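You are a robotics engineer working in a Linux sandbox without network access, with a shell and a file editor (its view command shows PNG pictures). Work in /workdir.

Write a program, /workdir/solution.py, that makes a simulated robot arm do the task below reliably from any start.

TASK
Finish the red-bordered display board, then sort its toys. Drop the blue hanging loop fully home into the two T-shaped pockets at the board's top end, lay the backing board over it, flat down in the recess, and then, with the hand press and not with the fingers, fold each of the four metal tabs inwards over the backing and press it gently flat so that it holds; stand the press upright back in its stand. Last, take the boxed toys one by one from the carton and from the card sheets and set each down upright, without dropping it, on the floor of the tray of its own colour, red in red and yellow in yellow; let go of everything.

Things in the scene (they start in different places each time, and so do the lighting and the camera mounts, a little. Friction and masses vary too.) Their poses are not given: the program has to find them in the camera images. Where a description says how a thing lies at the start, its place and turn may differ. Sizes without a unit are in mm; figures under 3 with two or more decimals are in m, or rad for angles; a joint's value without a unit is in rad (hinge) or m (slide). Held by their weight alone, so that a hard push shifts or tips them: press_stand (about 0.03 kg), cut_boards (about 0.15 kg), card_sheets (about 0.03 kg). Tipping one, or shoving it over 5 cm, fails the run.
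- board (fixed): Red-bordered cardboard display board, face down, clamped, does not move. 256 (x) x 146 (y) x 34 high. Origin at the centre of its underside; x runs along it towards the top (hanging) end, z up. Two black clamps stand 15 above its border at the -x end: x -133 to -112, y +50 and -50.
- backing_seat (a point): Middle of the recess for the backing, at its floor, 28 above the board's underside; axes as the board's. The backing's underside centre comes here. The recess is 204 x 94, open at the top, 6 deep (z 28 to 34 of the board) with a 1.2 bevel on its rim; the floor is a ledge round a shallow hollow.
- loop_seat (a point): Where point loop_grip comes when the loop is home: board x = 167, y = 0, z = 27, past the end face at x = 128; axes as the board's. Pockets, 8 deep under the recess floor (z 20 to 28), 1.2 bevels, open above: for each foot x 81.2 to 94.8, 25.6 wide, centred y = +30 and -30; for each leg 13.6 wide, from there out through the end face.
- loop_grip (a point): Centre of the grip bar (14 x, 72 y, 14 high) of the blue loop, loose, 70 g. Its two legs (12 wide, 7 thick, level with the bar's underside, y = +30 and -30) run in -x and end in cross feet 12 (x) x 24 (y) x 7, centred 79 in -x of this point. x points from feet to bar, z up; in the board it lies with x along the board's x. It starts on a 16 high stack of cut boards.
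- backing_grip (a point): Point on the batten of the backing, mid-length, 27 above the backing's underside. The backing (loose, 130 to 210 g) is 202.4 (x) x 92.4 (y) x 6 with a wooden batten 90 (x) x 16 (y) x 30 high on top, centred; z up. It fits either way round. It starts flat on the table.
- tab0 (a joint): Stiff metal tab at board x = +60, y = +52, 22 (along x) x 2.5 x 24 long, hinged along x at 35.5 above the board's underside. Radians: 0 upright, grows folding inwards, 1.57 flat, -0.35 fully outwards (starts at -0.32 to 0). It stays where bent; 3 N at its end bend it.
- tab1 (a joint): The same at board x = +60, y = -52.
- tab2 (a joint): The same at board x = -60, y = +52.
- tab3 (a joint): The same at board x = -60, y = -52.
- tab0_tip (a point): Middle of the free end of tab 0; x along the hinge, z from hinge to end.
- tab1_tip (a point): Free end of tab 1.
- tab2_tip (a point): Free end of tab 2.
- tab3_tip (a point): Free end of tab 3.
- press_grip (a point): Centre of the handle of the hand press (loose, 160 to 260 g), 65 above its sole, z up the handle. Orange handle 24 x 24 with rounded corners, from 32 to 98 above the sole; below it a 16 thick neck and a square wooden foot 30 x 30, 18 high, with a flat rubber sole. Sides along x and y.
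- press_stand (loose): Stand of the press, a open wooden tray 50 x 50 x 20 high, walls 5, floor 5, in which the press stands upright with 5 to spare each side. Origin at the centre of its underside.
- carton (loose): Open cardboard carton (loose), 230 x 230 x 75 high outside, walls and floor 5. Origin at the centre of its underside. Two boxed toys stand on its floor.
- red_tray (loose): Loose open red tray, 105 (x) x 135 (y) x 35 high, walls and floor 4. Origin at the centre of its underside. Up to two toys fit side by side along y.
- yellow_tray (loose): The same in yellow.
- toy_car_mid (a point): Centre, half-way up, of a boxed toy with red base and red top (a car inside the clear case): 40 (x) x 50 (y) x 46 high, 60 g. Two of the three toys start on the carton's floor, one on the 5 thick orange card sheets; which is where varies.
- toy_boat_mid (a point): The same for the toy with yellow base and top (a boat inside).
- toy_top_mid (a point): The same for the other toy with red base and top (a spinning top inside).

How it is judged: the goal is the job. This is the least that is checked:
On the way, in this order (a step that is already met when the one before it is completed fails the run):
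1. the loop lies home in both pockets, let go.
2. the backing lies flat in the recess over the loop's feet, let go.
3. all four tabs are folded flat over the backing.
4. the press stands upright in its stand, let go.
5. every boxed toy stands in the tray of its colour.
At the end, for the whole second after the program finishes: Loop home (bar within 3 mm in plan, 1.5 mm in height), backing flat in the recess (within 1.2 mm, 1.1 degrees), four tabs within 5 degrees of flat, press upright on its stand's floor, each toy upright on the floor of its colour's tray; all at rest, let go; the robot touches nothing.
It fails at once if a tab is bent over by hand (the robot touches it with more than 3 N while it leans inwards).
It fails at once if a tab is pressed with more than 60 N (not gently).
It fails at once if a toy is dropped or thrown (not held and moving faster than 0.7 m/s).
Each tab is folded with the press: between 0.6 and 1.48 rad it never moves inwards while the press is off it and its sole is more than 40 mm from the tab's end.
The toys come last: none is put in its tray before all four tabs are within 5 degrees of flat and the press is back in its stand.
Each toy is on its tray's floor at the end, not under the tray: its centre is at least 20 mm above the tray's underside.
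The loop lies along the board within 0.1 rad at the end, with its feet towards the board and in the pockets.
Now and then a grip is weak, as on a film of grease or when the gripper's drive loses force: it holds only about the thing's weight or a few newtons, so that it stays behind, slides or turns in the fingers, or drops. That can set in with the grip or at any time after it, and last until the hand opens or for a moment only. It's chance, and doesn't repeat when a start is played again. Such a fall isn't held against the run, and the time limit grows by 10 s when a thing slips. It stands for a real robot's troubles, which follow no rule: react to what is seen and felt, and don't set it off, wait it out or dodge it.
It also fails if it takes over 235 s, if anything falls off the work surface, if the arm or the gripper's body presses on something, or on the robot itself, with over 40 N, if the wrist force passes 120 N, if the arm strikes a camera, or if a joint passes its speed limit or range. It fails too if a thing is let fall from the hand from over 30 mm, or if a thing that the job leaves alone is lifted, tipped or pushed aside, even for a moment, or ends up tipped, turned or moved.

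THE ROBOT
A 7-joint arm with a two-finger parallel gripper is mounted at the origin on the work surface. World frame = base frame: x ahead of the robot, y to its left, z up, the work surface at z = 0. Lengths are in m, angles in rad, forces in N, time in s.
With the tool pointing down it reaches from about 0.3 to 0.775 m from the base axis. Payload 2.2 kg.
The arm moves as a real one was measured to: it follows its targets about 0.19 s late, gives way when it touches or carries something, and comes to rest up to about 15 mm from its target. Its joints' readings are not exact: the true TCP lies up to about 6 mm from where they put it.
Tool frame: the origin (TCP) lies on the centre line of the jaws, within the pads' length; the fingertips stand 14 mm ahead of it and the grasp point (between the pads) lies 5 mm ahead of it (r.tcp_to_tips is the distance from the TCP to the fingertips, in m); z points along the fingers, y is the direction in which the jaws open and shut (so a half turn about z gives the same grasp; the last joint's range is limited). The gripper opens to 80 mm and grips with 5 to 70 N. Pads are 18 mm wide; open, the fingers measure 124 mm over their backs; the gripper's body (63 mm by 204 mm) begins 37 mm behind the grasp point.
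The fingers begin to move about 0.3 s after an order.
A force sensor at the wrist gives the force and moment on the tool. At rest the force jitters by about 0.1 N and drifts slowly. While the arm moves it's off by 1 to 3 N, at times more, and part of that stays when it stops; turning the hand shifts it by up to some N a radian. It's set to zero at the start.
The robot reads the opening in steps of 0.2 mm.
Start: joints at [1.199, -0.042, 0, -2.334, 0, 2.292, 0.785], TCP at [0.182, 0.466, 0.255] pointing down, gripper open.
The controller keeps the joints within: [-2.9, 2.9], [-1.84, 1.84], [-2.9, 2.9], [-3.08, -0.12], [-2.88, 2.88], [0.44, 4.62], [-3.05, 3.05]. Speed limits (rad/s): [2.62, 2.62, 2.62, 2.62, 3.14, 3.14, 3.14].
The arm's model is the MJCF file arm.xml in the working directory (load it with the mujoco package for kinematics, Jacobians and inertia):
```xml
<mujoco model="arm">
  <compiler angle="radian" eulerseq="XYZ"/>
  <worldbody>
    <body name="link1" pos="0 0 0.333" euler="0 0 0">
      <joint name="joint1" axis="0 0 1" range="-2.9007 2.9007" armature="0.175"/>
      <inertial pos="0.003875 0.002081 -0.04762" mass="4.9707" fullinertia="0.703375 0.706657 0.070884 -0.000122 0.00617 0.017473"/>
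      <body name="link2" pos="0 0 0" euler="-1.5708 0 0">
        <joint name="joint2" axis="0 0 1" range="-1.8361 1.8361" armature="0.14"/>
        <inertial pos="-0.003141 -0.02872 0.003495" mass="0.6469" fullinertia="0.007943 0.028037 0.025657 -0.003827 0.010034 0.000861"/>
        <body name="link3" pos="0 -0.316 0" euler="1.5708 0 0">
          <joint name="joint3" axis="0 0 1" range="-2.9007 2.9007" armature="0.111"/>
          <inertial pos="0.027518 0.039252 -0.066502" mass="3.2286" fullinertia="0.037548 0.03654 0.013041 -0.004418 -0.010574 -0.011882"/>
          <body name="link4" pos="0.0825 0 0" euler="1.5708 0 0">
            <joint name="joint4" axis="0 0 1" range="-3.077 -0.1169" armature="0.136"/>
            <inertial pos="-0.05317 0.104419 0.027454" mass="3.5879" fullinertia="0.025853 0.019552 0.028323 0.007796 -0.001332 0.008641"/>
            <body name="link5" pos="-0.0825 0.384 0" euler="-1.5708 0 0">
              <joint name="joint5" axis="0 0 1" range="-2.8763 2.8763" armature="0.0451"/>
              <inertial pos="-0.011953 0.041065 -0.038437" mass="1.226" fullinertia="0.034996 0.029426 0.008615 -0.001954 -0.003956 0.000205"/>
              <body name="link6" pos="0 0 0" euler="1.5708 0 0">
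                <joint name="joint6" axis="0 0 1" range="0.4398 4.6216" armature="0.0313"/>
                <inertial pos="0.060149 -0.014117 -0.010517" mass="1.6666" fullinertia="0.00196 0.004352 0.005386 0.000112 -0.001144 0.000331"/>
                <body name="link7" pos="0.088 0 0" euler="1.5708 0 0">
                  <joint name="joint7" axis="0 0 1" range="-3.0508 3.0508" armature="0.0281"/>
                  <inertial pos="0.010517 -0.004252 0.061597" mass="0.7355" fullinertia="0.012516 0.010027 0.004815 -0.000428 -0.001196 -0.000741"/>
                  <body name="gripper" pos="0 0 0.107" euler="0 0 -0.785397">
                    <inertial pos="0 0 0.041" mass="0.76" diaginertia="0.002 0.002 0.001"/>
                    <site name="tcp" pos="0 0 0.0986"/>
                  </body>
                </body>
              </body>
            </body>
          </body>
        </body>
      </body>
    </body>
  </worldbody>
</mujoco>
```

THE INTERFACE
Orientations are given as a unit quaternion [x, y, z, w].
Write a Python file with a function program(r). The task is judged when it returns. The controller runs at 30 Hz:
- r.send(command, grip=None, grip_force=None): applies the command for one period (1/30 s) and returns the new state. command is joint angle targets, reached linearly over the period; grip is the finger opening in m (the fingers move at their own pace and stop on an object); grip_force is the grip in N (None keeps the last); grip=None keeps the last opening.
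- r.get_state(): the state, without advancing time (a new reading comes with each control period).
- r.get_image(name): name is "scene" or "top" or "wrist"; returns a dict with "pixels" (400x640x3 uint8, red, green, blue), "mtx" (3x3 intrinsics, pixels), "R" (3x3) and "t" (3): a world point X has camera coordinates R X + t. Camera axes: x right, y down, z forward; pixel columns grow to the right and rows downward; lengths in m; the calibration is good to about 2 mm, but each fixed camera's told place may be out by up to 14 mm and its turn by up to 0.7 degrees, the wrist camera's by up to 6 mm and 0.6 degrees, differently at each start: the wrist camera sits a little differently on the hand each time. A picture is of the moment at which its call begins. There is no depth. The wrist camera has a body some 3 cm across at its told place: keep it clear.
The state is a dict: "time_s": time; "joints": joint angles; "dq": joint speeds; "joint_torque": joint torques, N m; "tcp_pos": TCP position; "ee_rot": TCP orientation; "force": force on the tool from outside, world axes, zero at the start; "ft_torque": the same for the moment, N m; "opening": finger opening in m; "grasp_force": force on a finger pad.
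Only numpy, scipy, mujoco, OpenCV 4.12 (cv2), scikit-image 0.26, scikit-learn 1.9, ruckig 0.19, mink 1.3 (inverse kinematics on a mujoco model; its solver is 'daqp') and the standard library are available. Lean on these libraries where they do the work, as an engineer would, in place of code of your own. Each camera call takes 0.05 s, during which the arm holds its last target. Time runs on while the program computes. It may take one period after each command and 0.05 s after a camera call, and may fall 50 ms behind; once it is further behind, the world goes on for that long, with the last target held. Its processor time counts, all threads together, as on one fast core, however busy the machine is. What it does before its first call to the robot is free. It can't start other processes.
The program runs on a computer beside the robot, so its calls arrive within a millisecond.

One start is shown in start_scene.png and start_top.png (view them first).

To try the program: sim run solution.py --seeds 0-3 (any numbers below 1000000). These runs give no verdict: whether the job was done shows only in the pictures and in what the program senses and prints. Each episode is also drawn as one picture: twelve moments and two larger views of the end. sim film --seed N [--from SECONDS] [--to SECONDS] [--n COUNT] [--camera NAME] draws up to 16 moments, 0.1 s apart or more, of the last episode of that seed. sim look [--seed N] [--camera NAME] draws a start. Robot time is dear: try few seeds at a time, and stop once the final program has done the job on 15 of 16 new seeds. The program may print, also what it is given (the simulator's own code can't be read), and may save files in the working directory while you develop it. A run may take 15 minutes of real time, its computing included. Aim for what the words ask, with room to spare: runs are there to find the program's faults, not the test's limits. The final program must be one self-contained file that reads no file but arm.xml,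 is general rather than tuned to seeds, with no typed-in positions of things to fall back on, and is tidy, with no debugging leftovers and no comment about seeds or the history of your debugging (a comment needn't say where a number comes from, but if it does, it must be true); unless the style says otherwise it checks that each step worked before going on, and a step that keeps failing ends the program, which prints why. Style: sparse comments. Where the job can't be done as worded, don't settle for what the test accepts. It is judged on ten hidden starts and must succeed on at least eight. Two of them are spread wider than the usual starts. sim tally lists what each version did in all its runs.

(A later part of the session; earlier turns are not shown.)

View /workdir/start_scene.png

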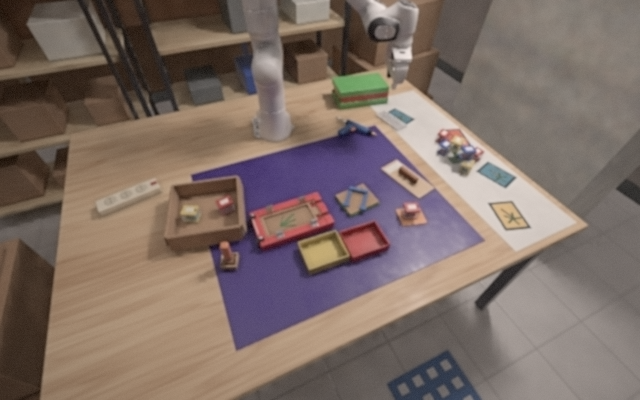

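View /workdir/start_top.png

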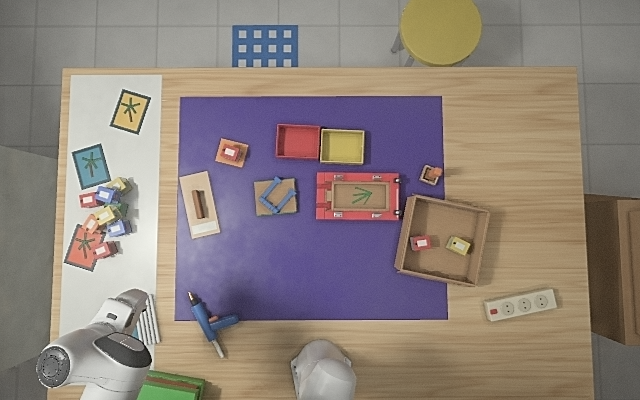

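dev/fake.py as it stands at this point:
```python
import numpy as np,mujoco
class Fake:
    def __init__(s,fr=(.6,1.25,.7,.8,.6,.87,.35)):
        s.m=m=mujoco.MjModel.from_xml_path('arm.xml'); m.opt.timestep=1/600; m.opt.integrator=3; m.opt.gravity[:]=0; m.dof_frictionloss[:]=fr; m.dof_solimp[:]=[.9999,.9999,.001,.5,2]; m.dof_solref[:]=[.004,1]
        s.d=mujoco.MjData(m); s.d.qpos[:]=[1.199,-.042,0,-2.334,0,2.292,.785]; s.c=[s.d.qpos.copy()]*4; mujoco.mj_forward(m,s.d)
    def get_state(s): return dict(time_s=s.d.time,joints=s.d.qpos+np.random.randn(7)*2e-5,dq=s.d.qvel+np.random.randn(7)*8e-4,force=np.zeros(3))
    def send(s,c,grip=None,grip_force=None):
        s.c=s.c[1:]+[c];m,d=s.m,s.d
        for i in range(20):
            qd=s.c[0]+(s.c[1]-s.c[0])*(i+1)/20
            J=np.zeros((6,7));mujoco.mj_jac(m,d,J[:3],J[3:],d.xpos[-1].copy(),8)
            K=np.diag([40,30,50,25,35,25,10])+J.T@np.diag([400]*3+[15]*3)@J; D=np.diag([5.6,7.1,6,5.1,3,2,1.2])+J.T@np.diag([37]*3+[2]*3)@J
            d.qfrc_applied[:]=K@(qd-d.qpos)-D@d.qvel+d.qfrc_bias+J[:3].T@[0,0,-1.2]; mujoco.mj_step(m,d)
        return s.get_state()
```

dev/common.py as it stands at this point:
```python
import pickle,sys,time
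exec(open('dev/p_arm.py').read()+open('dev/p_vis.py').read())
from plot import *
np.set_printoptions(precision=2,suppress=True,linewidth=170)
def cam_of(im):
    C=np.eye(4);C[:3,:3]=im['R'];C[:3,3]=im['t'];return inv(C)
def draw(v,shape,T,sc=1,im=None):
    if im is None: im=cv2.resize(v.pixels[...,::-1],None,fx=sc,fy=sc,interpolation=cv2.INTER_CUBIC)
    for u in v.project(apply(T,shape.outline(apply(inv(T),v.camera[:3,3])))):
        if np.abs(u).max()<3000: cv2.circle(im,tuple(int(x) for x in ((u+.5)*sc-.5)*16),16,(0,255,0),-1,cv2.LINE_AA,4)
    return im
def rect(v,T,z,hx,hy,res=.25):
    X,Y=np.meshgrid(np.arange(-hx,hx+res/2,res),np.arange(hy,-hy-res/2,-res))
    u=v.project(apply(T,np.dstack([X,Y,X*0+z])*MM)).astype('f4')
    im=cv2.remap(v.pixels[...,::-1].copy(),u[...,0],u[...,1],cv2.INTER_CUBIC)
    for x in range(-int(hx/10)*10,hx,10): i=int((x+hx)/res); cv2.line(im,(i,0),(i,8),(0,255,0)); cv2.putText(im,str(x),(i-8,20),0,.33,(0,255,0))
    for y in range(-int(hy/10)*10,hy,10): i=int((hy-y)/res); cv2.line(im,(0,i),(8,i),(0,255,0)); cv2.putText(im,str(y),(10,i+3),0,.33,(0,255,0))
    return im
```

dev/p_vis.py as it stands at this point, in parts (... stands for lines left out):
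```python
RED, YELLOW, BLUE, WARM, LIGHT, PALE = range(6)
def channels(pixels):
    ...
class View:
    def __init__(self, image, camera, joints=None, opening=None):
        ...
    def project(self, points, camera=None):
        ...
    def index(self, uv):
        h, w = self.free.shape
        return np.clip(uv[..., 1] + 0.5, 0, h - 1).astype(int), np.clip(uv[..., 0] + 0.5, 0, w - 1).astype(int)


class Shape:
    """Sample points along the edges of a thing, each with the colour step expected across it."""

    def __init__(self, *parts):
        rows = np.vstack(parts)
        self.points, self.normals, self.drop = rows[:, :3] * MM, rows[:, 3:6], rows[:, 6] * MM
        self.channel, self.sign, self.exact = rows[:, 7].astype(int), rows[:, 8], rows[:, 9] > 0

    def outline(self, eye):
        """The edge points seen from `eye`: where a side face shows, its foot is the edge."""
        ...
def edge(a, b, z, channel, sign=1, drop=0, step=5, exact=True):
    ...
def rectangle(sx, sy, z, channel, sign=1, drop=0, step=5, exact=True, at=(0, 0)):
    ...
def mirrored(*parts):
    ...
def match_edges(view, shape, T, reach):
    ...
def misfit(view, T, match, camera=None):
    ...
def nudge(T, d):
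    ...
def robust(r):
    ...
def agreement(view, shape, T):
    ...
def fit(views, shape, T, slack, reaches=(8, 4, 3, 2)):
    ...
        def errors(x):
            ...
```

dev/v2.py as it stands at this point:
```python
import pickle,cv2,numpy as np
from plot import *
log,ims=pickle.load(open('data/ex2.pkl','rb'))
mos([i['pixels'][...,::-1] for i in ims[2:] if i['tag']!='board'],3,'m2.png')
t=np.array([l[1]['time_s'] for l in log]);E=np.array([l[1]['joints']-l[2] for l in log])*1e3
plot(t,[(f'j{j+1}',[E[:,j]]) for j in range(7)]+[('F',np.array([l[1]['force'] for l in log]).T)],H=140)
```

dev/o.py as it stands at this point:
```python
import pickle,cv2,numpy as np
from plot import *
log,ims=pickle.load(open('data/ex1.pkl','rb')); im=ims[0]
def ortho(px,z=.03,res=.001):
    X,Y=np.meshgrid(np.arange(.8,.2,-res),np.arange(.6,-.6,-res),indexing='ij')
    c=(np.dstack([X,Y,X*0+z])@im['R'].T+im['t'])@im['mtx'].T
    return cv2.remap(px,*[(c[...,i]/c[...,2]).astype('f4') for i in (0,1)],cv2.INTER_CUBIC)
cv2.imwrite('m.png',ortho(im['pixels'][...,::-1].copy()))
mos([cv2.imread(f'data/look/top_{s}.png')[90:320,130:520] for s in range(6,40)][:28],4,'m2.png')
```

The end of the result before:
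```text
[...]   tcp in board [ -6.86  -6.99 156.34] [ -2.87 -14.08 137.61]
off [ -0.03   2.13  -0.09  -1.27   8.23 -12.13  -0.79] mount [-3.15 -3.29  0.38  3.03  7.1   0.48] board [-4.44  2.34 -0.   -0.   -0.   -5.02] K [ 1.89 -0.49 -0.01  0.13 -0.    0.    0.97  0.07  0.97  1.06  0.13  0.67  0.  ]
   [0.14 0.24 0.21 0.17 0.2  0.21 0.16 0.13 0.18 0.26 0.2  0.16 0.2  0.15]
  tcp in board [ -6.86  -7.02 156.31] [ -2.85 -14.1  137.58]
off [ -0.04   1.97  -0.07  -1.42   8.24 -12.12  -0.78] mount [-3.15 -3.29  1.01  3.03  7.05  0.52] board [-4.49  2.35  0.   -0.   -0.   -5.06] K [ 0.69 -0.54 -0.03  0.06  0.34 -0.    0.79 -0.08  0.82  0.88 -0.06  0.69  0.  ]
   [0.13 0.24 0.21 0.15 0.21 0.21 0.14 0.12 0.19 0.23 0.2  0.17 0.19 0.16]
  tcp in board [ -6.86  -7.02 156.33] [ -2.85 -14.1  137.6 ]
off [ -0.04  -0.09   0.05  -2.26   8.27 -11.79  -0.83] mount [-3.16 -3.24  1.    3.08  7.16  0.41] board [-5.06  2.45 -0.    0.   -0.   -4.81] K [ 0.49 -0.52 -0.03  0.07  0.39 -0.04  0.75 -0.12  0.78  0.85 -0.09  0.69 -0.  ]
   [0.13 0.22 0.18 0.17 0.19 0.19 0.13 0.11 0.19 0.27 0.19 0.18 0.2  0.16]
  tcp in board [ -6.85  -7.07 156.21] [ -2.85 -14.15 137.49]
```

```bash
cd /workdir; cat >> dev/p_vis.py <<'E'


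def scores(view, shape, poses, grain, count):
    """Mean colour step over about `count` edge points, taken `grain` to each side, for many poses at once."""
    pick = np.unique(np.linspace(0, len(shape.points) - 1, count).astype(int))
    points, normals = shape.points[pick].T.astype(np.float32), shape.normals[pick].T.astype(np.float32)
    R, p = poses[:, :3, :3], poses[:, :3, 3] - view.camera[:3, 3]
    A = view.K @ view.camera[:3, :3].T
    facing = -np.einsum("ni,nij->nj", p, R) @ normals > np.sum(points * normals, 0)
    R, p = (A @ R).astype(np.float32), (p @ A.T).astype(np.float32)
    centre = R @ points + p[..., None] - R[..., 2:] * (facing * shape.drop[pick].astype(np.float32))[:, None]
    across = R @ normals * np.float32(grain)
    step, seen = 0, True
    for side in (1, -1):
        c = centre - side * across
        at = view.index((c[:, :2] / np.maximum(c[:, 2:], 1e-3)).swapaxes(1, 2))
        step, seen = step + side * view.maps[(shape.channel[pick], *at)], seen & (view.free[at] > 0)
    return np.mean(np.tanh(1.5 * step * shape.sign[pick]) * seen, 1)


def spread(bases, positions, yaws):
    """Every base pose shifted by every level offset and turned about its own upright by every yaw."""
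    poses = np.tile(bases[:, None, None], (1, len(positions), len(yaws), 1, 1))
    poses[..., :3, :3] = Rotation.from_rotvec(np.outer(yaws, UP)).as_matrix() @ poses[..., :3, :3]
    poses[..., :2, 3] += positions[:, None]
    return poses.reshape(-1, 4, 4)


def grid(half_x, half_y, step):
    xs, ys = (step * np.arange(-round(h / step), round(h / step) + 1) for h in (half_x, half_y))
    return np.stack(np.meshgrid(xs, ys), -1).reshape(-1, 2)


def search(view, shape, base, positions, turn=np.pi):
    """Best pose among `base` shifted by `positions` and turned by up to `turn`; returns it with its score."""
    grain = shape.grain
    swing = min(1.5 * grain / shape.radius, 0.3)
    poses = spread(base[None], positions, swing * np.arange(-round(turn / swing), round(turn / swing) + 1))
    for count, keep in ((17, 1500), (70, 12)):
        poses = poses[np.argsort(-scores(view, shape, poses, grain, count))[:keep]]
    for scale, keep in ((0.45, 4), (0.2, 1)):
        poses = spread(poses, grid(2, 2, 1) * scale * grain, np.arange(-2, 3) * swing * scale * 0.6)
        score = scores(view, shape, poses, grain, 70) + scores(view, shape, poses, grain * max(scale, 0.4), 70)
        poses = poses[np.argsort(-score)[:keep]]
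    return poses[0], score.max() / 2


# ---------------------------------------------------------------- shapes (mm)

def tab_plate(x):
    return np.vstack([edge((x + 13, 57), (x + 13, 66), 34.8, RED, -1, step=4),
                      edge((x + 13, 66), (x - 13, 66), 34.8, RED, -1, step=4),
                      edge((x - 13, 66), (x - 13, 57), 34.8, RED, -1, step=4)])


def tray_shape(colour):
    return Shape(9, rectangle(105, 135, 35, colour, drop=35))


def toy_shape(colour):
    return Shape(4.5, rectangle(40, 50, 46, colour, drop=5, step=3), rectangle(20, 28, 46, PALE, step=3, exact=False))


BOARD = Shape(9, mirrored(
    edge((128.2, 74), (-129, 74), 34, RED, drop=34), edge((128.2, 38), (128.2, 74), 34, RED, drop=34),
    edge((128.2, 0), (128.2, 22), 34, RED, drop=34), edge((-129, 38), (-129, 0), 34, RED, drop=34),
    edge((-44, 47), (44, 47), 34, RED, drop=6, exact=False), edge((-102, 0), (-102, 44), 34, RED, drop=6, exact=False),
    edge((-112, 42), (-112, 58), 49, LIGHT, -1, step=2, exact=False), tab_plate(60), tab_plate(-60)))
LOOP = Shape(5, mirrored(
    edge((7, 0), (7, 34), 7, BLUE, drop=14, step=3, exact=False), edge((6, 36), (-6, 36), 7, BLUE, drop=14, step=3, exact=False),
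    edge((-7, 22), (-7, 0), 7, BLUE, drop=14, step=3, exact=False),
    edge((-10, 36), (-71, 36), 0, BLUE, drop=7, step=3), edge((-71, 24), (-10, 24), 0, BLUE, drop=7, step=3),
    edge((-73, 42), (-85, 42), 0, BLUE, drop=7, step=3), edge((-85, 42), (-85, 18), 0, BLUE, drop=7, step=3),
    edge((-85, 18), (-73, 18), 0, BLUE, drop=7, step=3)))
BACKING = Shape(7, rectangle(202.4, 92.4, 6, WARM), rectangle(90, 16, 36, LIGHT, -1, drop=30, step=3),
                rectangle(28, 76, 6, WARM, -1, exact=False, at=(-78, 0)))
STAND = Shape(3, rectangle(50, 50, 20, LIGHT, step=3), rectangle(40, 40, 20, LIGHT, -1, step=3))
PRESS = Shape(4, rectangle(24, 24, 97, RED, drop=65, step=2))
PRESS_IN_STAND = Shape(3.5, rectangle(50, 50, 20, WARM, drop=20), rectangle(40, 40, 20, LIGHT, -1),
                       rectangle(24, 24, 102, RED, drop=65, step=3))
CARTON = Shape(6, rectangle(236, 236, 75, WARM, drop=75), rectangle(220, 220, 75, LIGHT, -1))
TRAYS = {colour: tray_shape(colour) for colour in (RED, YELLOW)}
TOYS = {colour: toy_shape(colour) for colour in (RED, YELLOW)}
E
python - <<'E'
s=open('dev/p_vis.py').read()
s=s.replace('''def __init__(self, *parts):
        rows = np.vstack(parts)''','''def __init__(self, grain, *parts):
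        rows = np.vstack(parts)
        self.grain, self.radius = grain * MM, np.hypot(*rows[:, :2].T).max() * MM''')
open('dev/p_vis.py','w').write(s)
E
cat > dev/c1.py <<'E'
from common import *
from fake import Fake
log,ims=pickle.load(open('data/ex2.pkl','rb'))
a=Arm(Fake()); M=inv(a.fk(ims[1]['s']['joints']))@cam_of(ims[1])@frame(np.array([-3.07,-3.36,1.06])*MM,np.array([2.96,7.77,-.49])*MM)
o=np.array([-0.03,1.18,-0.36,-2.44,8.3,-11.61,-1.16])*MM
V=[View(i,a.fk(i['s']['joints']+o)@M) for i in ims[2:]]
out=[];R=[]
for k,sh,T,z,h in [(0,BACKING,flat(.37,.27,0),6,(110,55)),(1,BACKING,flat(.37,.27,0),6,(110,55)),(2,TOYS[RED],flat(.62,.38,.005),46,(55,55)),(3,LOOP,flat(.68,.26,.023),0,(110,55)),(4,LOOP,flat(.68,.26,.023),0,(110,55)),(19,TRAYS[RED],flat(.705,.04,0),35,None),(20,TRAYS[YELLOW],flat(.67,-.15,0),35,None),(21,STAND,flat(.645,-.31,0),20,(55,55)),(22,STAND,flat(.645,-.31,0),20,None),(21,PRESS,flat(.645,-.31,0.005),98,(55,55)),(22,PRESS,flat(.645,-.31,0.005),98,None),(23,CARTON,flat(.465,-.355,0),75,None),(24,TOYS[YELLOW],flat(.445,-.3,.005),46,(55,55)),(25,TOYS[RED],flat(.49,-.4,.005),46,None)]:
    v=V[k];t=time.time();T,s=search(v,sh,T,grid(.03,.03,sh.grain*1.4));T1=fit([v],sh,T,[.005,.005,1e-5,1e-5,1e-5,.1]);T2=fit([v],sh,T1,[.005,.005,.005,1e-5,1e-5,.1])
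    print(k,round(s,2),T[:3,3]*1e3,T1[:3,3]*1e3,T2[:3,3]*1e3,round(yaw_of(T1)*57.3,2),round(agreement(v,sh,T1),2),round(time.time()-t,2))
    out.append(draw(v,sh,T1))
    if h:R.append(rect(v,T1,z,*h))
mos(out[:12],3); cv2.imwrite('m2.png',np.vstack([np.hstack(R[:2]),np.hstack(R[3:5]),np.hstack([R[2]]+R[5:])[:,:1762]]))
E
python dev/c1.py
```

```text
0 0.76 [361.6  273.15   0.  ] [360.85 275.45   0.  ] [360.93 275.46   0.35] -16.55 0.79 0.07
1 0.88 [362.3 274.9   0. ] [360.69 275.81   0.  ] [360.71 275.86   0.19] -16.52 0.87 0.06
2 0.94 [605.37 370.55   5.  ] [605.22 369.81   5.  ] [604.63 369.47   3.72] 179.45 0.88 0.05
3 0.94 [670.75 256.5   23.  ] [670.5  257.42  23.  ] [670.28 257.22  22.54] 43.09 0.99 0.06
4 0.91 [670.5 257.5  23. ] [670.58 257.2   23.  ] [670.19 257.21  22.17] 42.79 0.99 0.05
19 0.98 [698.25  41.8    0.  ] [697.82  41.99  -0.  ] [697.69  41.99  -0.4 ] 178.71 0.94 0.04
20 0.99 [ 665.5 -148.2    0. ] [ 666.45 -148.7     0.  ] [ 666.5  -148.7     0.16] 172.16 1.0 0.04
21 0.78 [ 640.2  -316.15    0.  ] [ 641.03 -315.59    0.  ] [ 641.4  -315.59    1.48] 166.75 0.86 0.06
22 0.81 [ 640.2  -315.55    0.  ] [ 640.99 -315.76    0.  ] [ 641.06 -316.1     1.46] 76.54 0.88 0.05
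21 0.44 [ 641.2 -314.8    5. ] [ 641.7  -315.74    5.  ] [ 642.72 -315.5     6.56] -99.94 0.35 0.05
22 0.51 [ 640.2 -317.6    5. ] [ 640.42 -317.87    5.  ] [ 639.74 -315.45   -0.41] -6.49 0.35 0.04
23 0.57 [ 464.7 -346.6    0. ] [ 463.54 -348.76    0.  ] [ 463.66 -348.88    0.46] 95.61 0.62 0.07
24 0.89 [ 435.77 -293.7     5.  ] [ 436.6  -293.24    5.  ] [ 436.32 -293.2     4.29] -4.18 0.99 0.04
25 0.92 [ 482.58 -397.07    5.  ] [ 482.45 -396.96    5.  ] [ 482.2  -396.23    2.25] -9.9 0.99 0.05
```

View /workdir/m.png

View /workdir/m2.png

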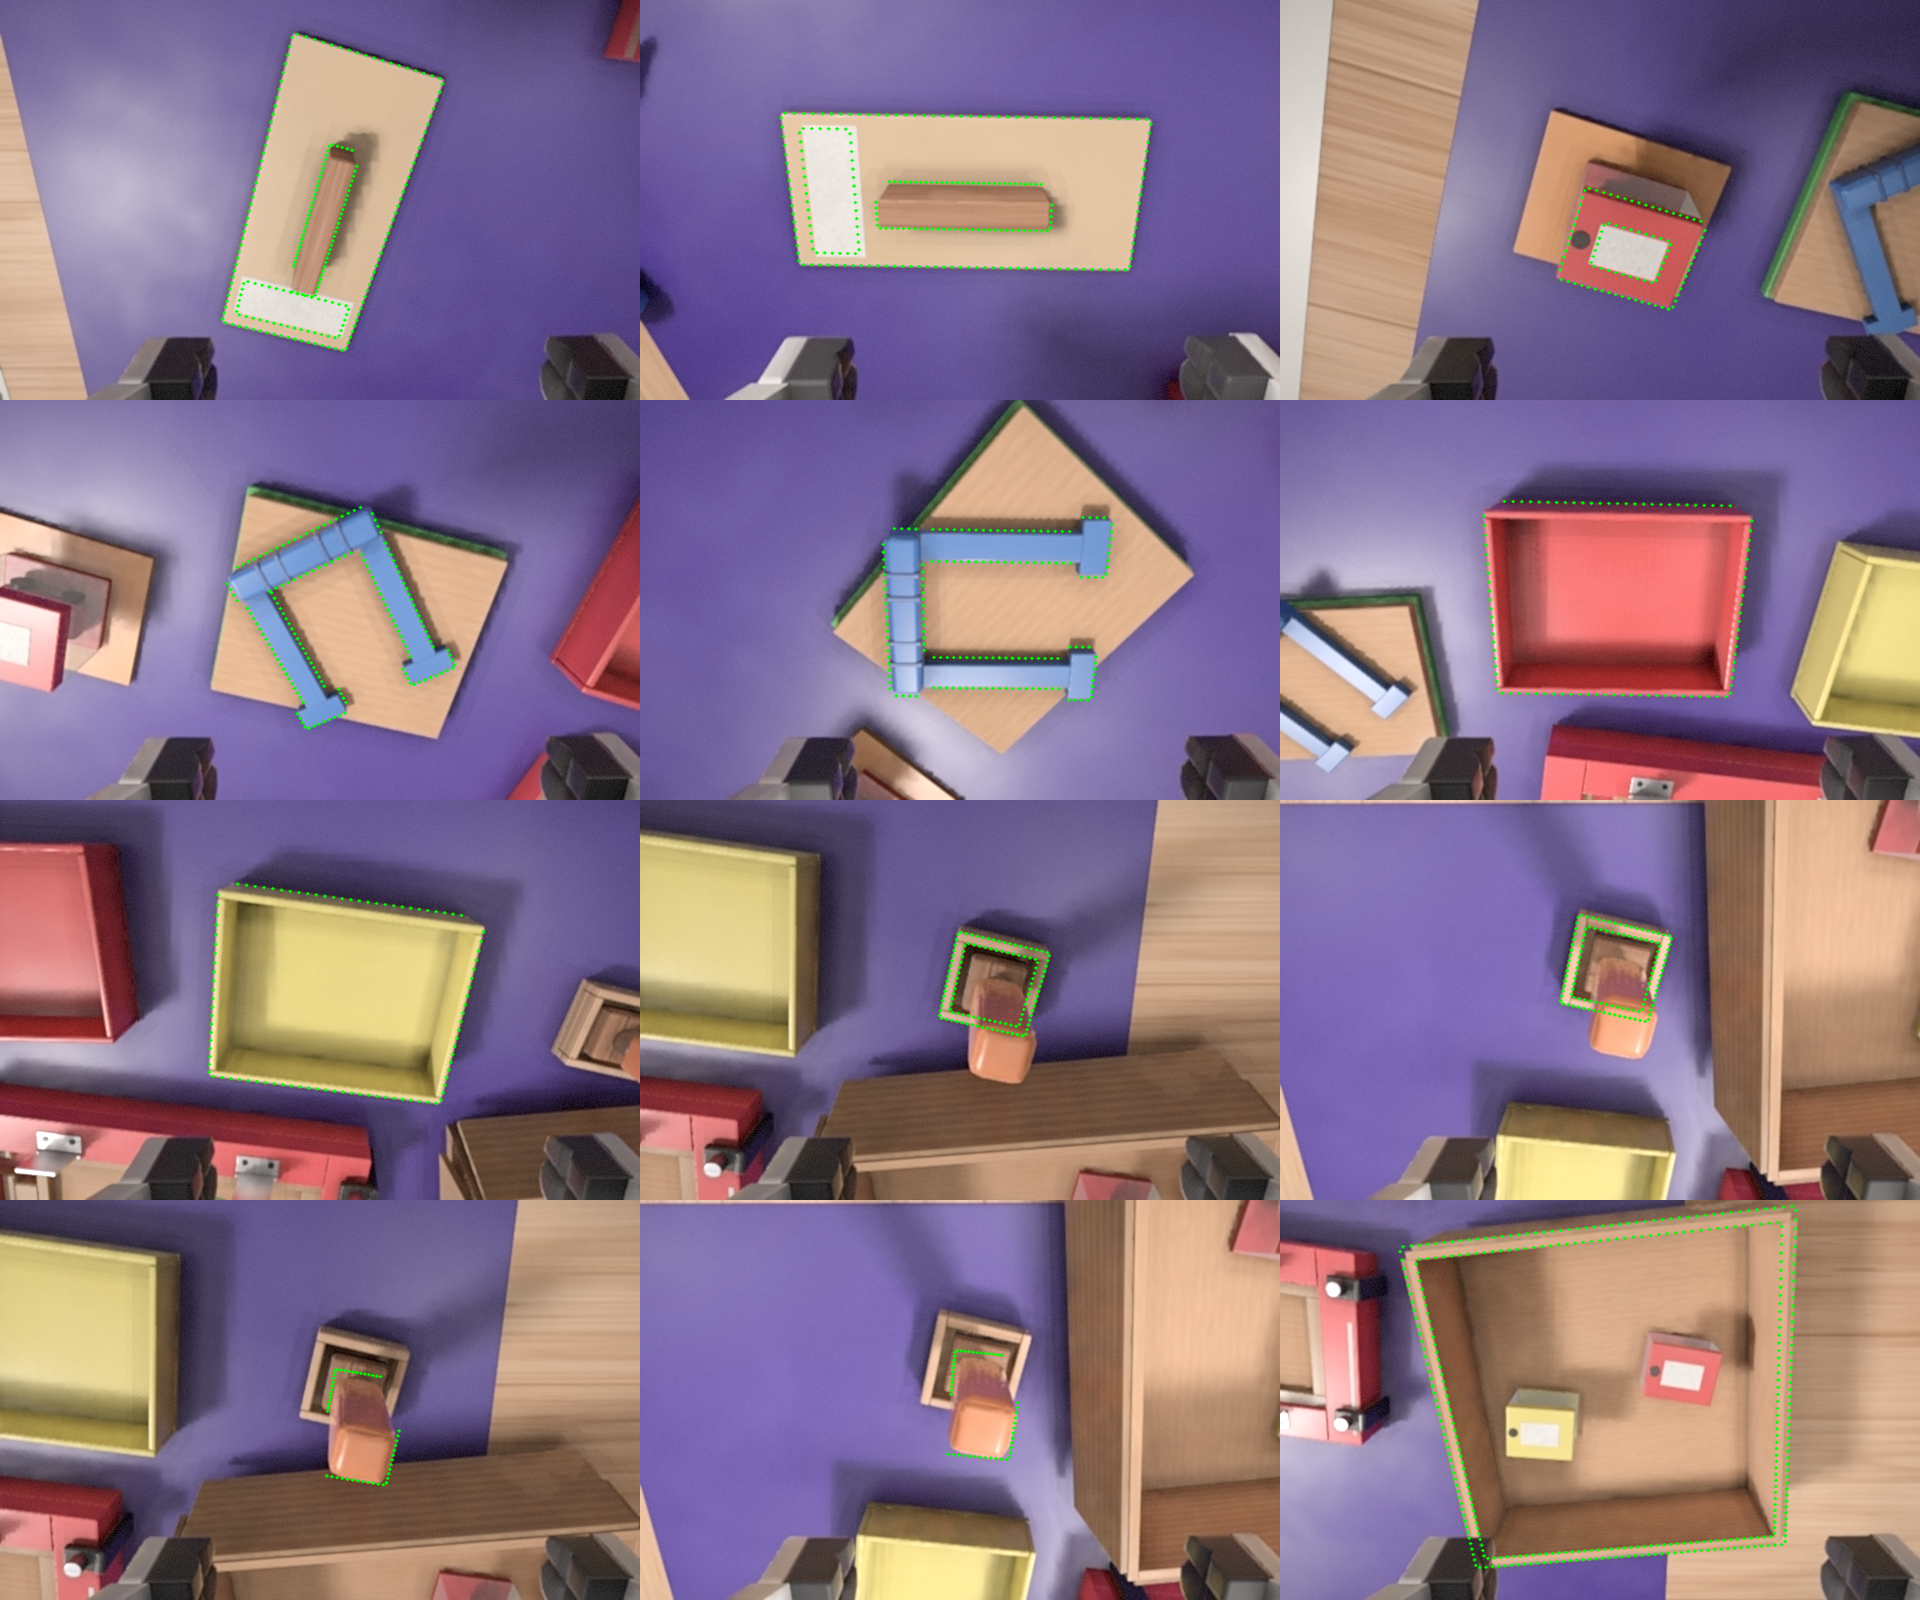

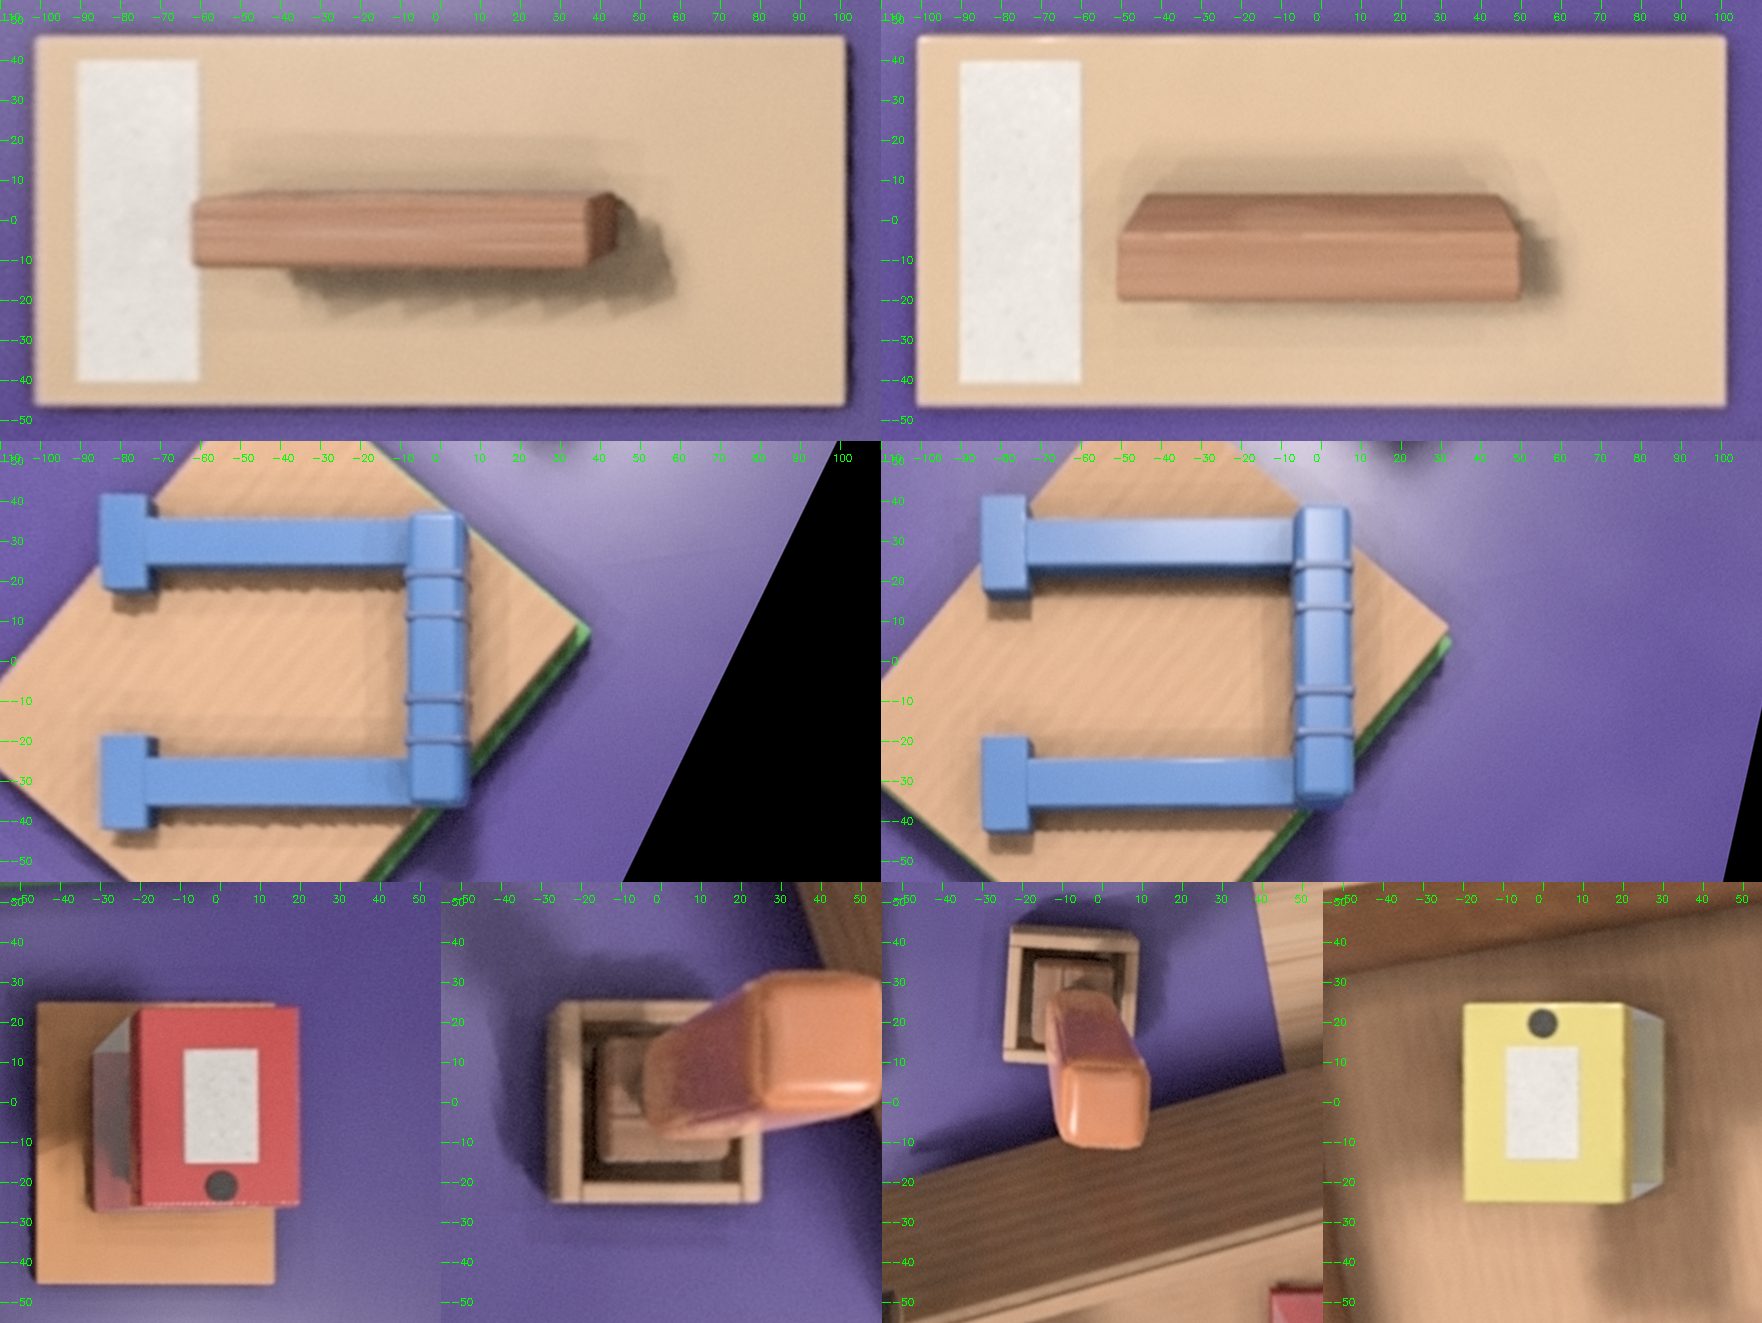

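```bash
cd /workdir; python - <<'E'
s=open('dev/p_vis.py').read()
s=s.replace("rectangle(20, 28, 46, PALE, step=3, exact=False)","rectangle(18, 28, 46.2, PALE, step=3)")
s=s.replace("rectangle(90, 16, 36, LIGHT, -1, drop=30, step=3),\n                rectangle(28, 76, 6, WARM, -1, exact=False, at=(-78, 0)))","rectangle(88, 15, 36, LIGHT, -1, drop=30, step=3, exact=False),\n                rectangle(30, 80, 6.1, WARM, -1, at=(-75, 0)))")
s+='''CARD = Shape(7, rectangle(72, 84, 5, WARM))


def plan_gap(points, T, half):
    """Level distance of points from a rectangle with pose T and half sizes `half`."""
    local = (np.asarray(points)[..., :2] - T[:2, 3]) @ flat(0, 0, 0, yaw_of(T))[:2, :2]
    return np.linalg.norm(np.maximum(np.abs(local) - half, 0), axis=-1)


def survey(view):
    """Rough poses of all things from the overhead picture, as name -> pose."""
    taken = []

    def find(shape, z, size, around=None, half=0.0, turn=np.pi):
        if around is None:
            spots = grid(0.28, 0.56, 1.5 * shape.grain) + (0.52, 0)
        else:
            spots = grid(half, half, 1.2 * shape.grain) + around[:2, 3]
        for T, extent in taken:
            spots = spots[plan_gap(spots, T, extent) > 0.7 * min(size) * MM / 2]
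        return search(view, shape, flat(0, 0, z), spots, turn)

    def claim(name, size, result, least=0.3):
        if result[1] < least:
            raise Failure(f"cannot find the {name}")
        found[name] = result[0]
        quality[name] = result[1]
        if size:
            taken.append((result[0], np.array(size) * MM / 2))

    found, quality = {}, {}
    claim("board", (256, 146), find(BOARD, 0, (256, 146)))
    for name, colour in (("red tray", RED), ("yellow tray", YELLOW)):
        claim(name, (105, 135), find(TRAYS[colour], 0, (105, 135), turn=np.pi / 2))
    claim("backing", (202, 92), find(BACKING, 0, (202, 92)))
    claim("carton", None, find(CARTON, 0, (230, 230), turn=np.pi / 4), 0.2)
    colours = [RED, RED, YELLOW]
    for k in range(3):
        if k == 2:
            taken.append((found["carton"], np.array([0.115, 0.115])))
        options = {c: find(TOYS[c], 5 * MM, (40, 50), found["carton"] if k < 2 else None, 0.1, np.pi / 2) for c in set(colours)}
        colour = max(options, key=lambda c: options[c][1])
        colours.remove(colour)
        claim(f"{'red' if colour == RED else 'yellow'} toy {k + 1}", (40, 50), options[colour], 0.2)
    claim("loop", (14, 72), find(LOOP, 23 * MM, (14, 72)))
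    claim("stand", (50, 50), find(PRESS_IN_STAND, 0, (50, 50), turn=np.pi / 4), 0.2)
    return found, quality
'''
open('dev/p_vis.py','w').write(s)
E
cat > dev/s1.py <<'E'
from common import *
import glob
log,ims=pickle.load(open('data/ex2.pkl','rb')); im=ims[0];out=[]
for s in range(int(sys.argv[1]),int(sys.argv[2])):
    i=dict(im,pixels=cv2.imread(f'data/look/top_{s}.png')[...,::-1].copy()); v=View(i,cam_of(i));t=time.time()
    try:f,q=survey(v)
    except Failure as e: print(s,e);continue
    print(s,round(time.time()-t,1),' '.join(f'{k[:6]} {x:.2f}' for k,x in q.items()), round(yaw_of(f['board'])*57.3),round(yaw_of(f['backing'])*57.3))
    o=v.pixels[...,::-1].copy()
    for k,T in f.items():
        sh=dict(board=BOARD,backing=BACKING,carton=CARTON,loop=LOOP,stand=PRESS_IN_STAND).get(k) or (TRAYS if 'tray' in k else TOYS)[RED]
        for u in v.project(apply(T,sh.points)): o[int(u[1]+.5),int(u[0]+.5)]=(0,255,255) if 'yel' in k else (0,255,0)
    out.append(o[100:305,140:515])
mos(out,5)
E
python dev/s1.py 0 40
```

```text
0 4.6 board 0.79 red tr 0.88 yellow 0.94 backin 0.67 carton 0.63 red to 0.64 yellow 0.60 red to 0.63 loop 0.61 stand 0.55 81 -17
1 3.7 board 0.78 red tr 0.88 yellow 0.96 backin 0.68 carton 0.46 red to 0.65 yellow 0.59 red to 0.69 loop 0.68 stand 0.46 97 8
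2 3.9 board 0.80 red tr 0.84 yellow 0.93 backin 0.69 carton 0.42 red to 0.68 yellow 0.51 red to 0.36 loop 0.56 stand 0.49 81 0
3 3.8 board 0.79 red tr 0.86 yellow 0.91 backin 0.72 carton 0.50 red to 0.71 red to 0.70 yellow 0.55 loop 0.57 stand 0.57 88 30
4 3.6 board 0.76 red tr 0.85 yellow 0.94 backin 0.71 carton 0.51 red to 0.70 red to 0.69 yellow 0.64 loop 0.55 stand 0.57 82 4
5 4.0 board 0.80 red tr 0.86 yellow 0.93 backin 0.64 carton 0.39 red to 0.70 yellow 0.51 red to 0.68 loop 0.58 stand 0.58 85 3
6 3.9 board 0.74 red tr 0.80 yellow 0.92 backin 0.69 carton 0.56 red to 0.67 red to 0.66 yellow 0.67 loop 0.51 stand 0.54 87 6
7 4.8 board 0.78 red tr 0.88 yellow 0.93 backin 0.71 carton 0.59 red to 0.74 yellow 0.51 red to 0.67 loop 0.57 stand 0.53 82 -14
8 4.6 board 0.78 red tr 0.87 yellow 0.93 backin 0.53 carton 0.48 red to 0.67 red to 0.66 yellow 0.64 loop 0.60 stand 0.54 92 -26
9 4.7 board 0.78 red tr 0.83 yellow 0.91 backin 0.69 carton 0.43 red to 0.62 yellow 0.51 red to 0.61 loop 0.60 stand 0.56 95 19
10 4.6 board 0.77 red tr 0.85 yellow 0.97 backin 0.64 carton 0.44 red to 0.62 yellow 0.50 red to 0.63 loop 0.53 stand 0.54 81 4
11 5.0 board 0.76 red tr 0.83 yellow 0.97 backin 0.71 carton 0.44 red to 0.65 yellow 0.63 red to 0.63 loop 0.61 stand 0.55 82 28
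12 4.7 board 0.79 red tr 0.85 yellow 0.97 backin 0.58 carton 0.60 red to 0.62 yellow 0.54 red to 0.54 loop 0.59 stand 0.57 83 16
13 4.0 board 0.76 red tr 0.85 yellow 0.91 backin 0.43 carton 0.57 red to 0.66 red to 0.66 yellow 0.44 loop 0.50 stand 0.55 84 15
14 4.4 board 0.79 red tr 0.87 yellow 0.86 backin 0.60 carton 0.45 red to 0.69 red to 0.70 yellow 0.60 loop 0.56 stand 0.54 94 3
15 4.2 board 0.73 red tr 0.80 yellow 0.87 backin 0.52 carton 0.49 yellow 0.55 red to 0.54 red to 0.58 loop 0.53 stand 0.46 81 6
16 4.2 board 0.76 red tr 0.86 yellow 0.95 backin 0.47 carton 0.67 red to 0.58 yellow 0.36 red to 0.67 loop 0.61 stand 0.57 88 14
17 4.3 board 0.78 red tr 0.86 yellow 0.93 backin 0.62 carton 0.61 red to 0.68 red to 0.66 yellow 0.58 loop 0.54 stand 0.55 85 -19
18 4.4 board 0.77 red tr 0.81 yellow 0.94 backin 0.67 carton 0.50 red to 0.66 yellow 0.57 red to 0.61 loop 0.57 stand 0.52 81 -21
19 3.8 board 0.76 red tr 0.81 yellow 0.88 backin 0.50 carton 0.61 red to 0.54 yellow 0.38 red to 0.58 loop 0.54 stand 0.55 81 8
20 4.2 board 0.77 red tr 0.85 yellow 0.92 backin 0.51 carton 0.32 red to 0.62 yellow 0.49 red to 0.62 loop 0.58 stand 0.52 90 18
21 4.2 board 0.74 red tr 0.72 yellow 0.91 backin 0.64 carton 0.65 red to 0.67 red to 0.67 yellow 0.56 loop 0.49 stand 0.44 83 26
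22 4.1 board 0.79 red tr 0.87 yellow 0.92 backin 0.71 carton 0.65 red to 0.70 yellow 0.54 red to 0.53 loop 0.52 stand 0.57 93 26
23 4.1 board 0.78 red tr 0.80 yellow 0.86 backin 0.63 carton 0.39 red to 0.68 yellow 0.56 red to 0.55 loop 0.60 stand 0.54 80 1
24 4.4 board 0.78 red tr 0.88 yellow 0.95 backin 0.65 carton 0.62 red to 0.63 yellow 0.59 red to 0.35 loop 0.55 stand 0.33 88 25
25 cannot find the loop
26 4.1 board 0.72 red tr 0.88 yellow 0.96 backin 0.65 carton 0.45 red to 0.65 red to 0.61 yellow 0.68 loop 0.57 stand 0.50 91 -30
27 4.6 board 0.76 red tr 0.89 yellow 0.94 backin 0.69 carton 0.35 red to 0.73 yellow 0.61 red to 0.66 loop 0.59 stand 0.46 84 -19
28 5.2 board 0.79 red tr 0.89 yellow 0.84 backin 0.60 carton 0.47 red to 0.71 yellow 0.48 red to 0.62 loop 0.31 stand 0.55 80 0
29 4.3 board 0.80 red tr 0.89 yellow 0.94 backin 0.66 carton 0.63 red to 0.73 yellow 0.54 red to 0.57 loop 0.58 stand 0.52 86 -5
30 3.9 board 0.77 red tr 0.87 yellow 0.95 backin 0.50 carton 0.68 yellow 0.49 red to 0.42 red to 0.63 loop 0.55 stand 0.54 92 26
31 4.0 board 0.77 red tr 0.86 yellow 0.94 backin 0.72 carton 0.46 red to 0.70 red to 0.70 yellow 0.67 loop 0.60 stand 0.55 88 -17
32 4.0 board 0.80 red tr 0.87 yellow 0.95 backin 0.58 carton 0.61 red to 0.72 yellow 0.61 red to 0.35 loop 0.58 stand 0.57 87 10
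33 4.3 board 0.78 red tr 0.84 yellow 0.94 backin 0.53 carton 0.55 red to 0.61 yellow 0.54 red to 0.64 loop 0.61 stand 0.57 84 -1
34 4.2 board 0.74 red tr 0.77 yellow 0.89 backin 0.41 carton 0.33 red to 0.65 red to 0.64 yellow 0.61 loop 0.52 stand 0.57 91 25
35 4.6 board 0.75 red tr 0.79 yellow 0.92 backin 0.56 carton 0.58 red to 0.65 yellow 0.52 red to 0.54 loop 0.47 stand 0.41 98 -19
36 4.8 board 0.78 red tr 0.81 yellow 0.91 backin 0.71 carton 0.39 red to 0.68 yellow 0.61 red to 0.60 loop 0.60 stand 0.56 87 1
37 4.7 board 0.81 red tr 0.90 yellow 0.96 backin 0.57 carton 0.55 red to 0.71 yellow 0.60 red to 0.64 loop 0.60 stand 0.51 93 -11
38 4.3 board 0.76 red tr 0.79 yellow 0.87 backin 0.53 carton 0.52 red to 0.67 yellow 0.57 red to 0.54 loop 0.54 stand 0.50 91 -1
39 4.5 board 0.75 red tr 0.88 yellow 0.79 backin 0.52 carton 0.38 red to 0.65 red to 0.61 yellow 0.57 loop 0.58 stand 0.49 86 -4
```

View /workdir/m.png

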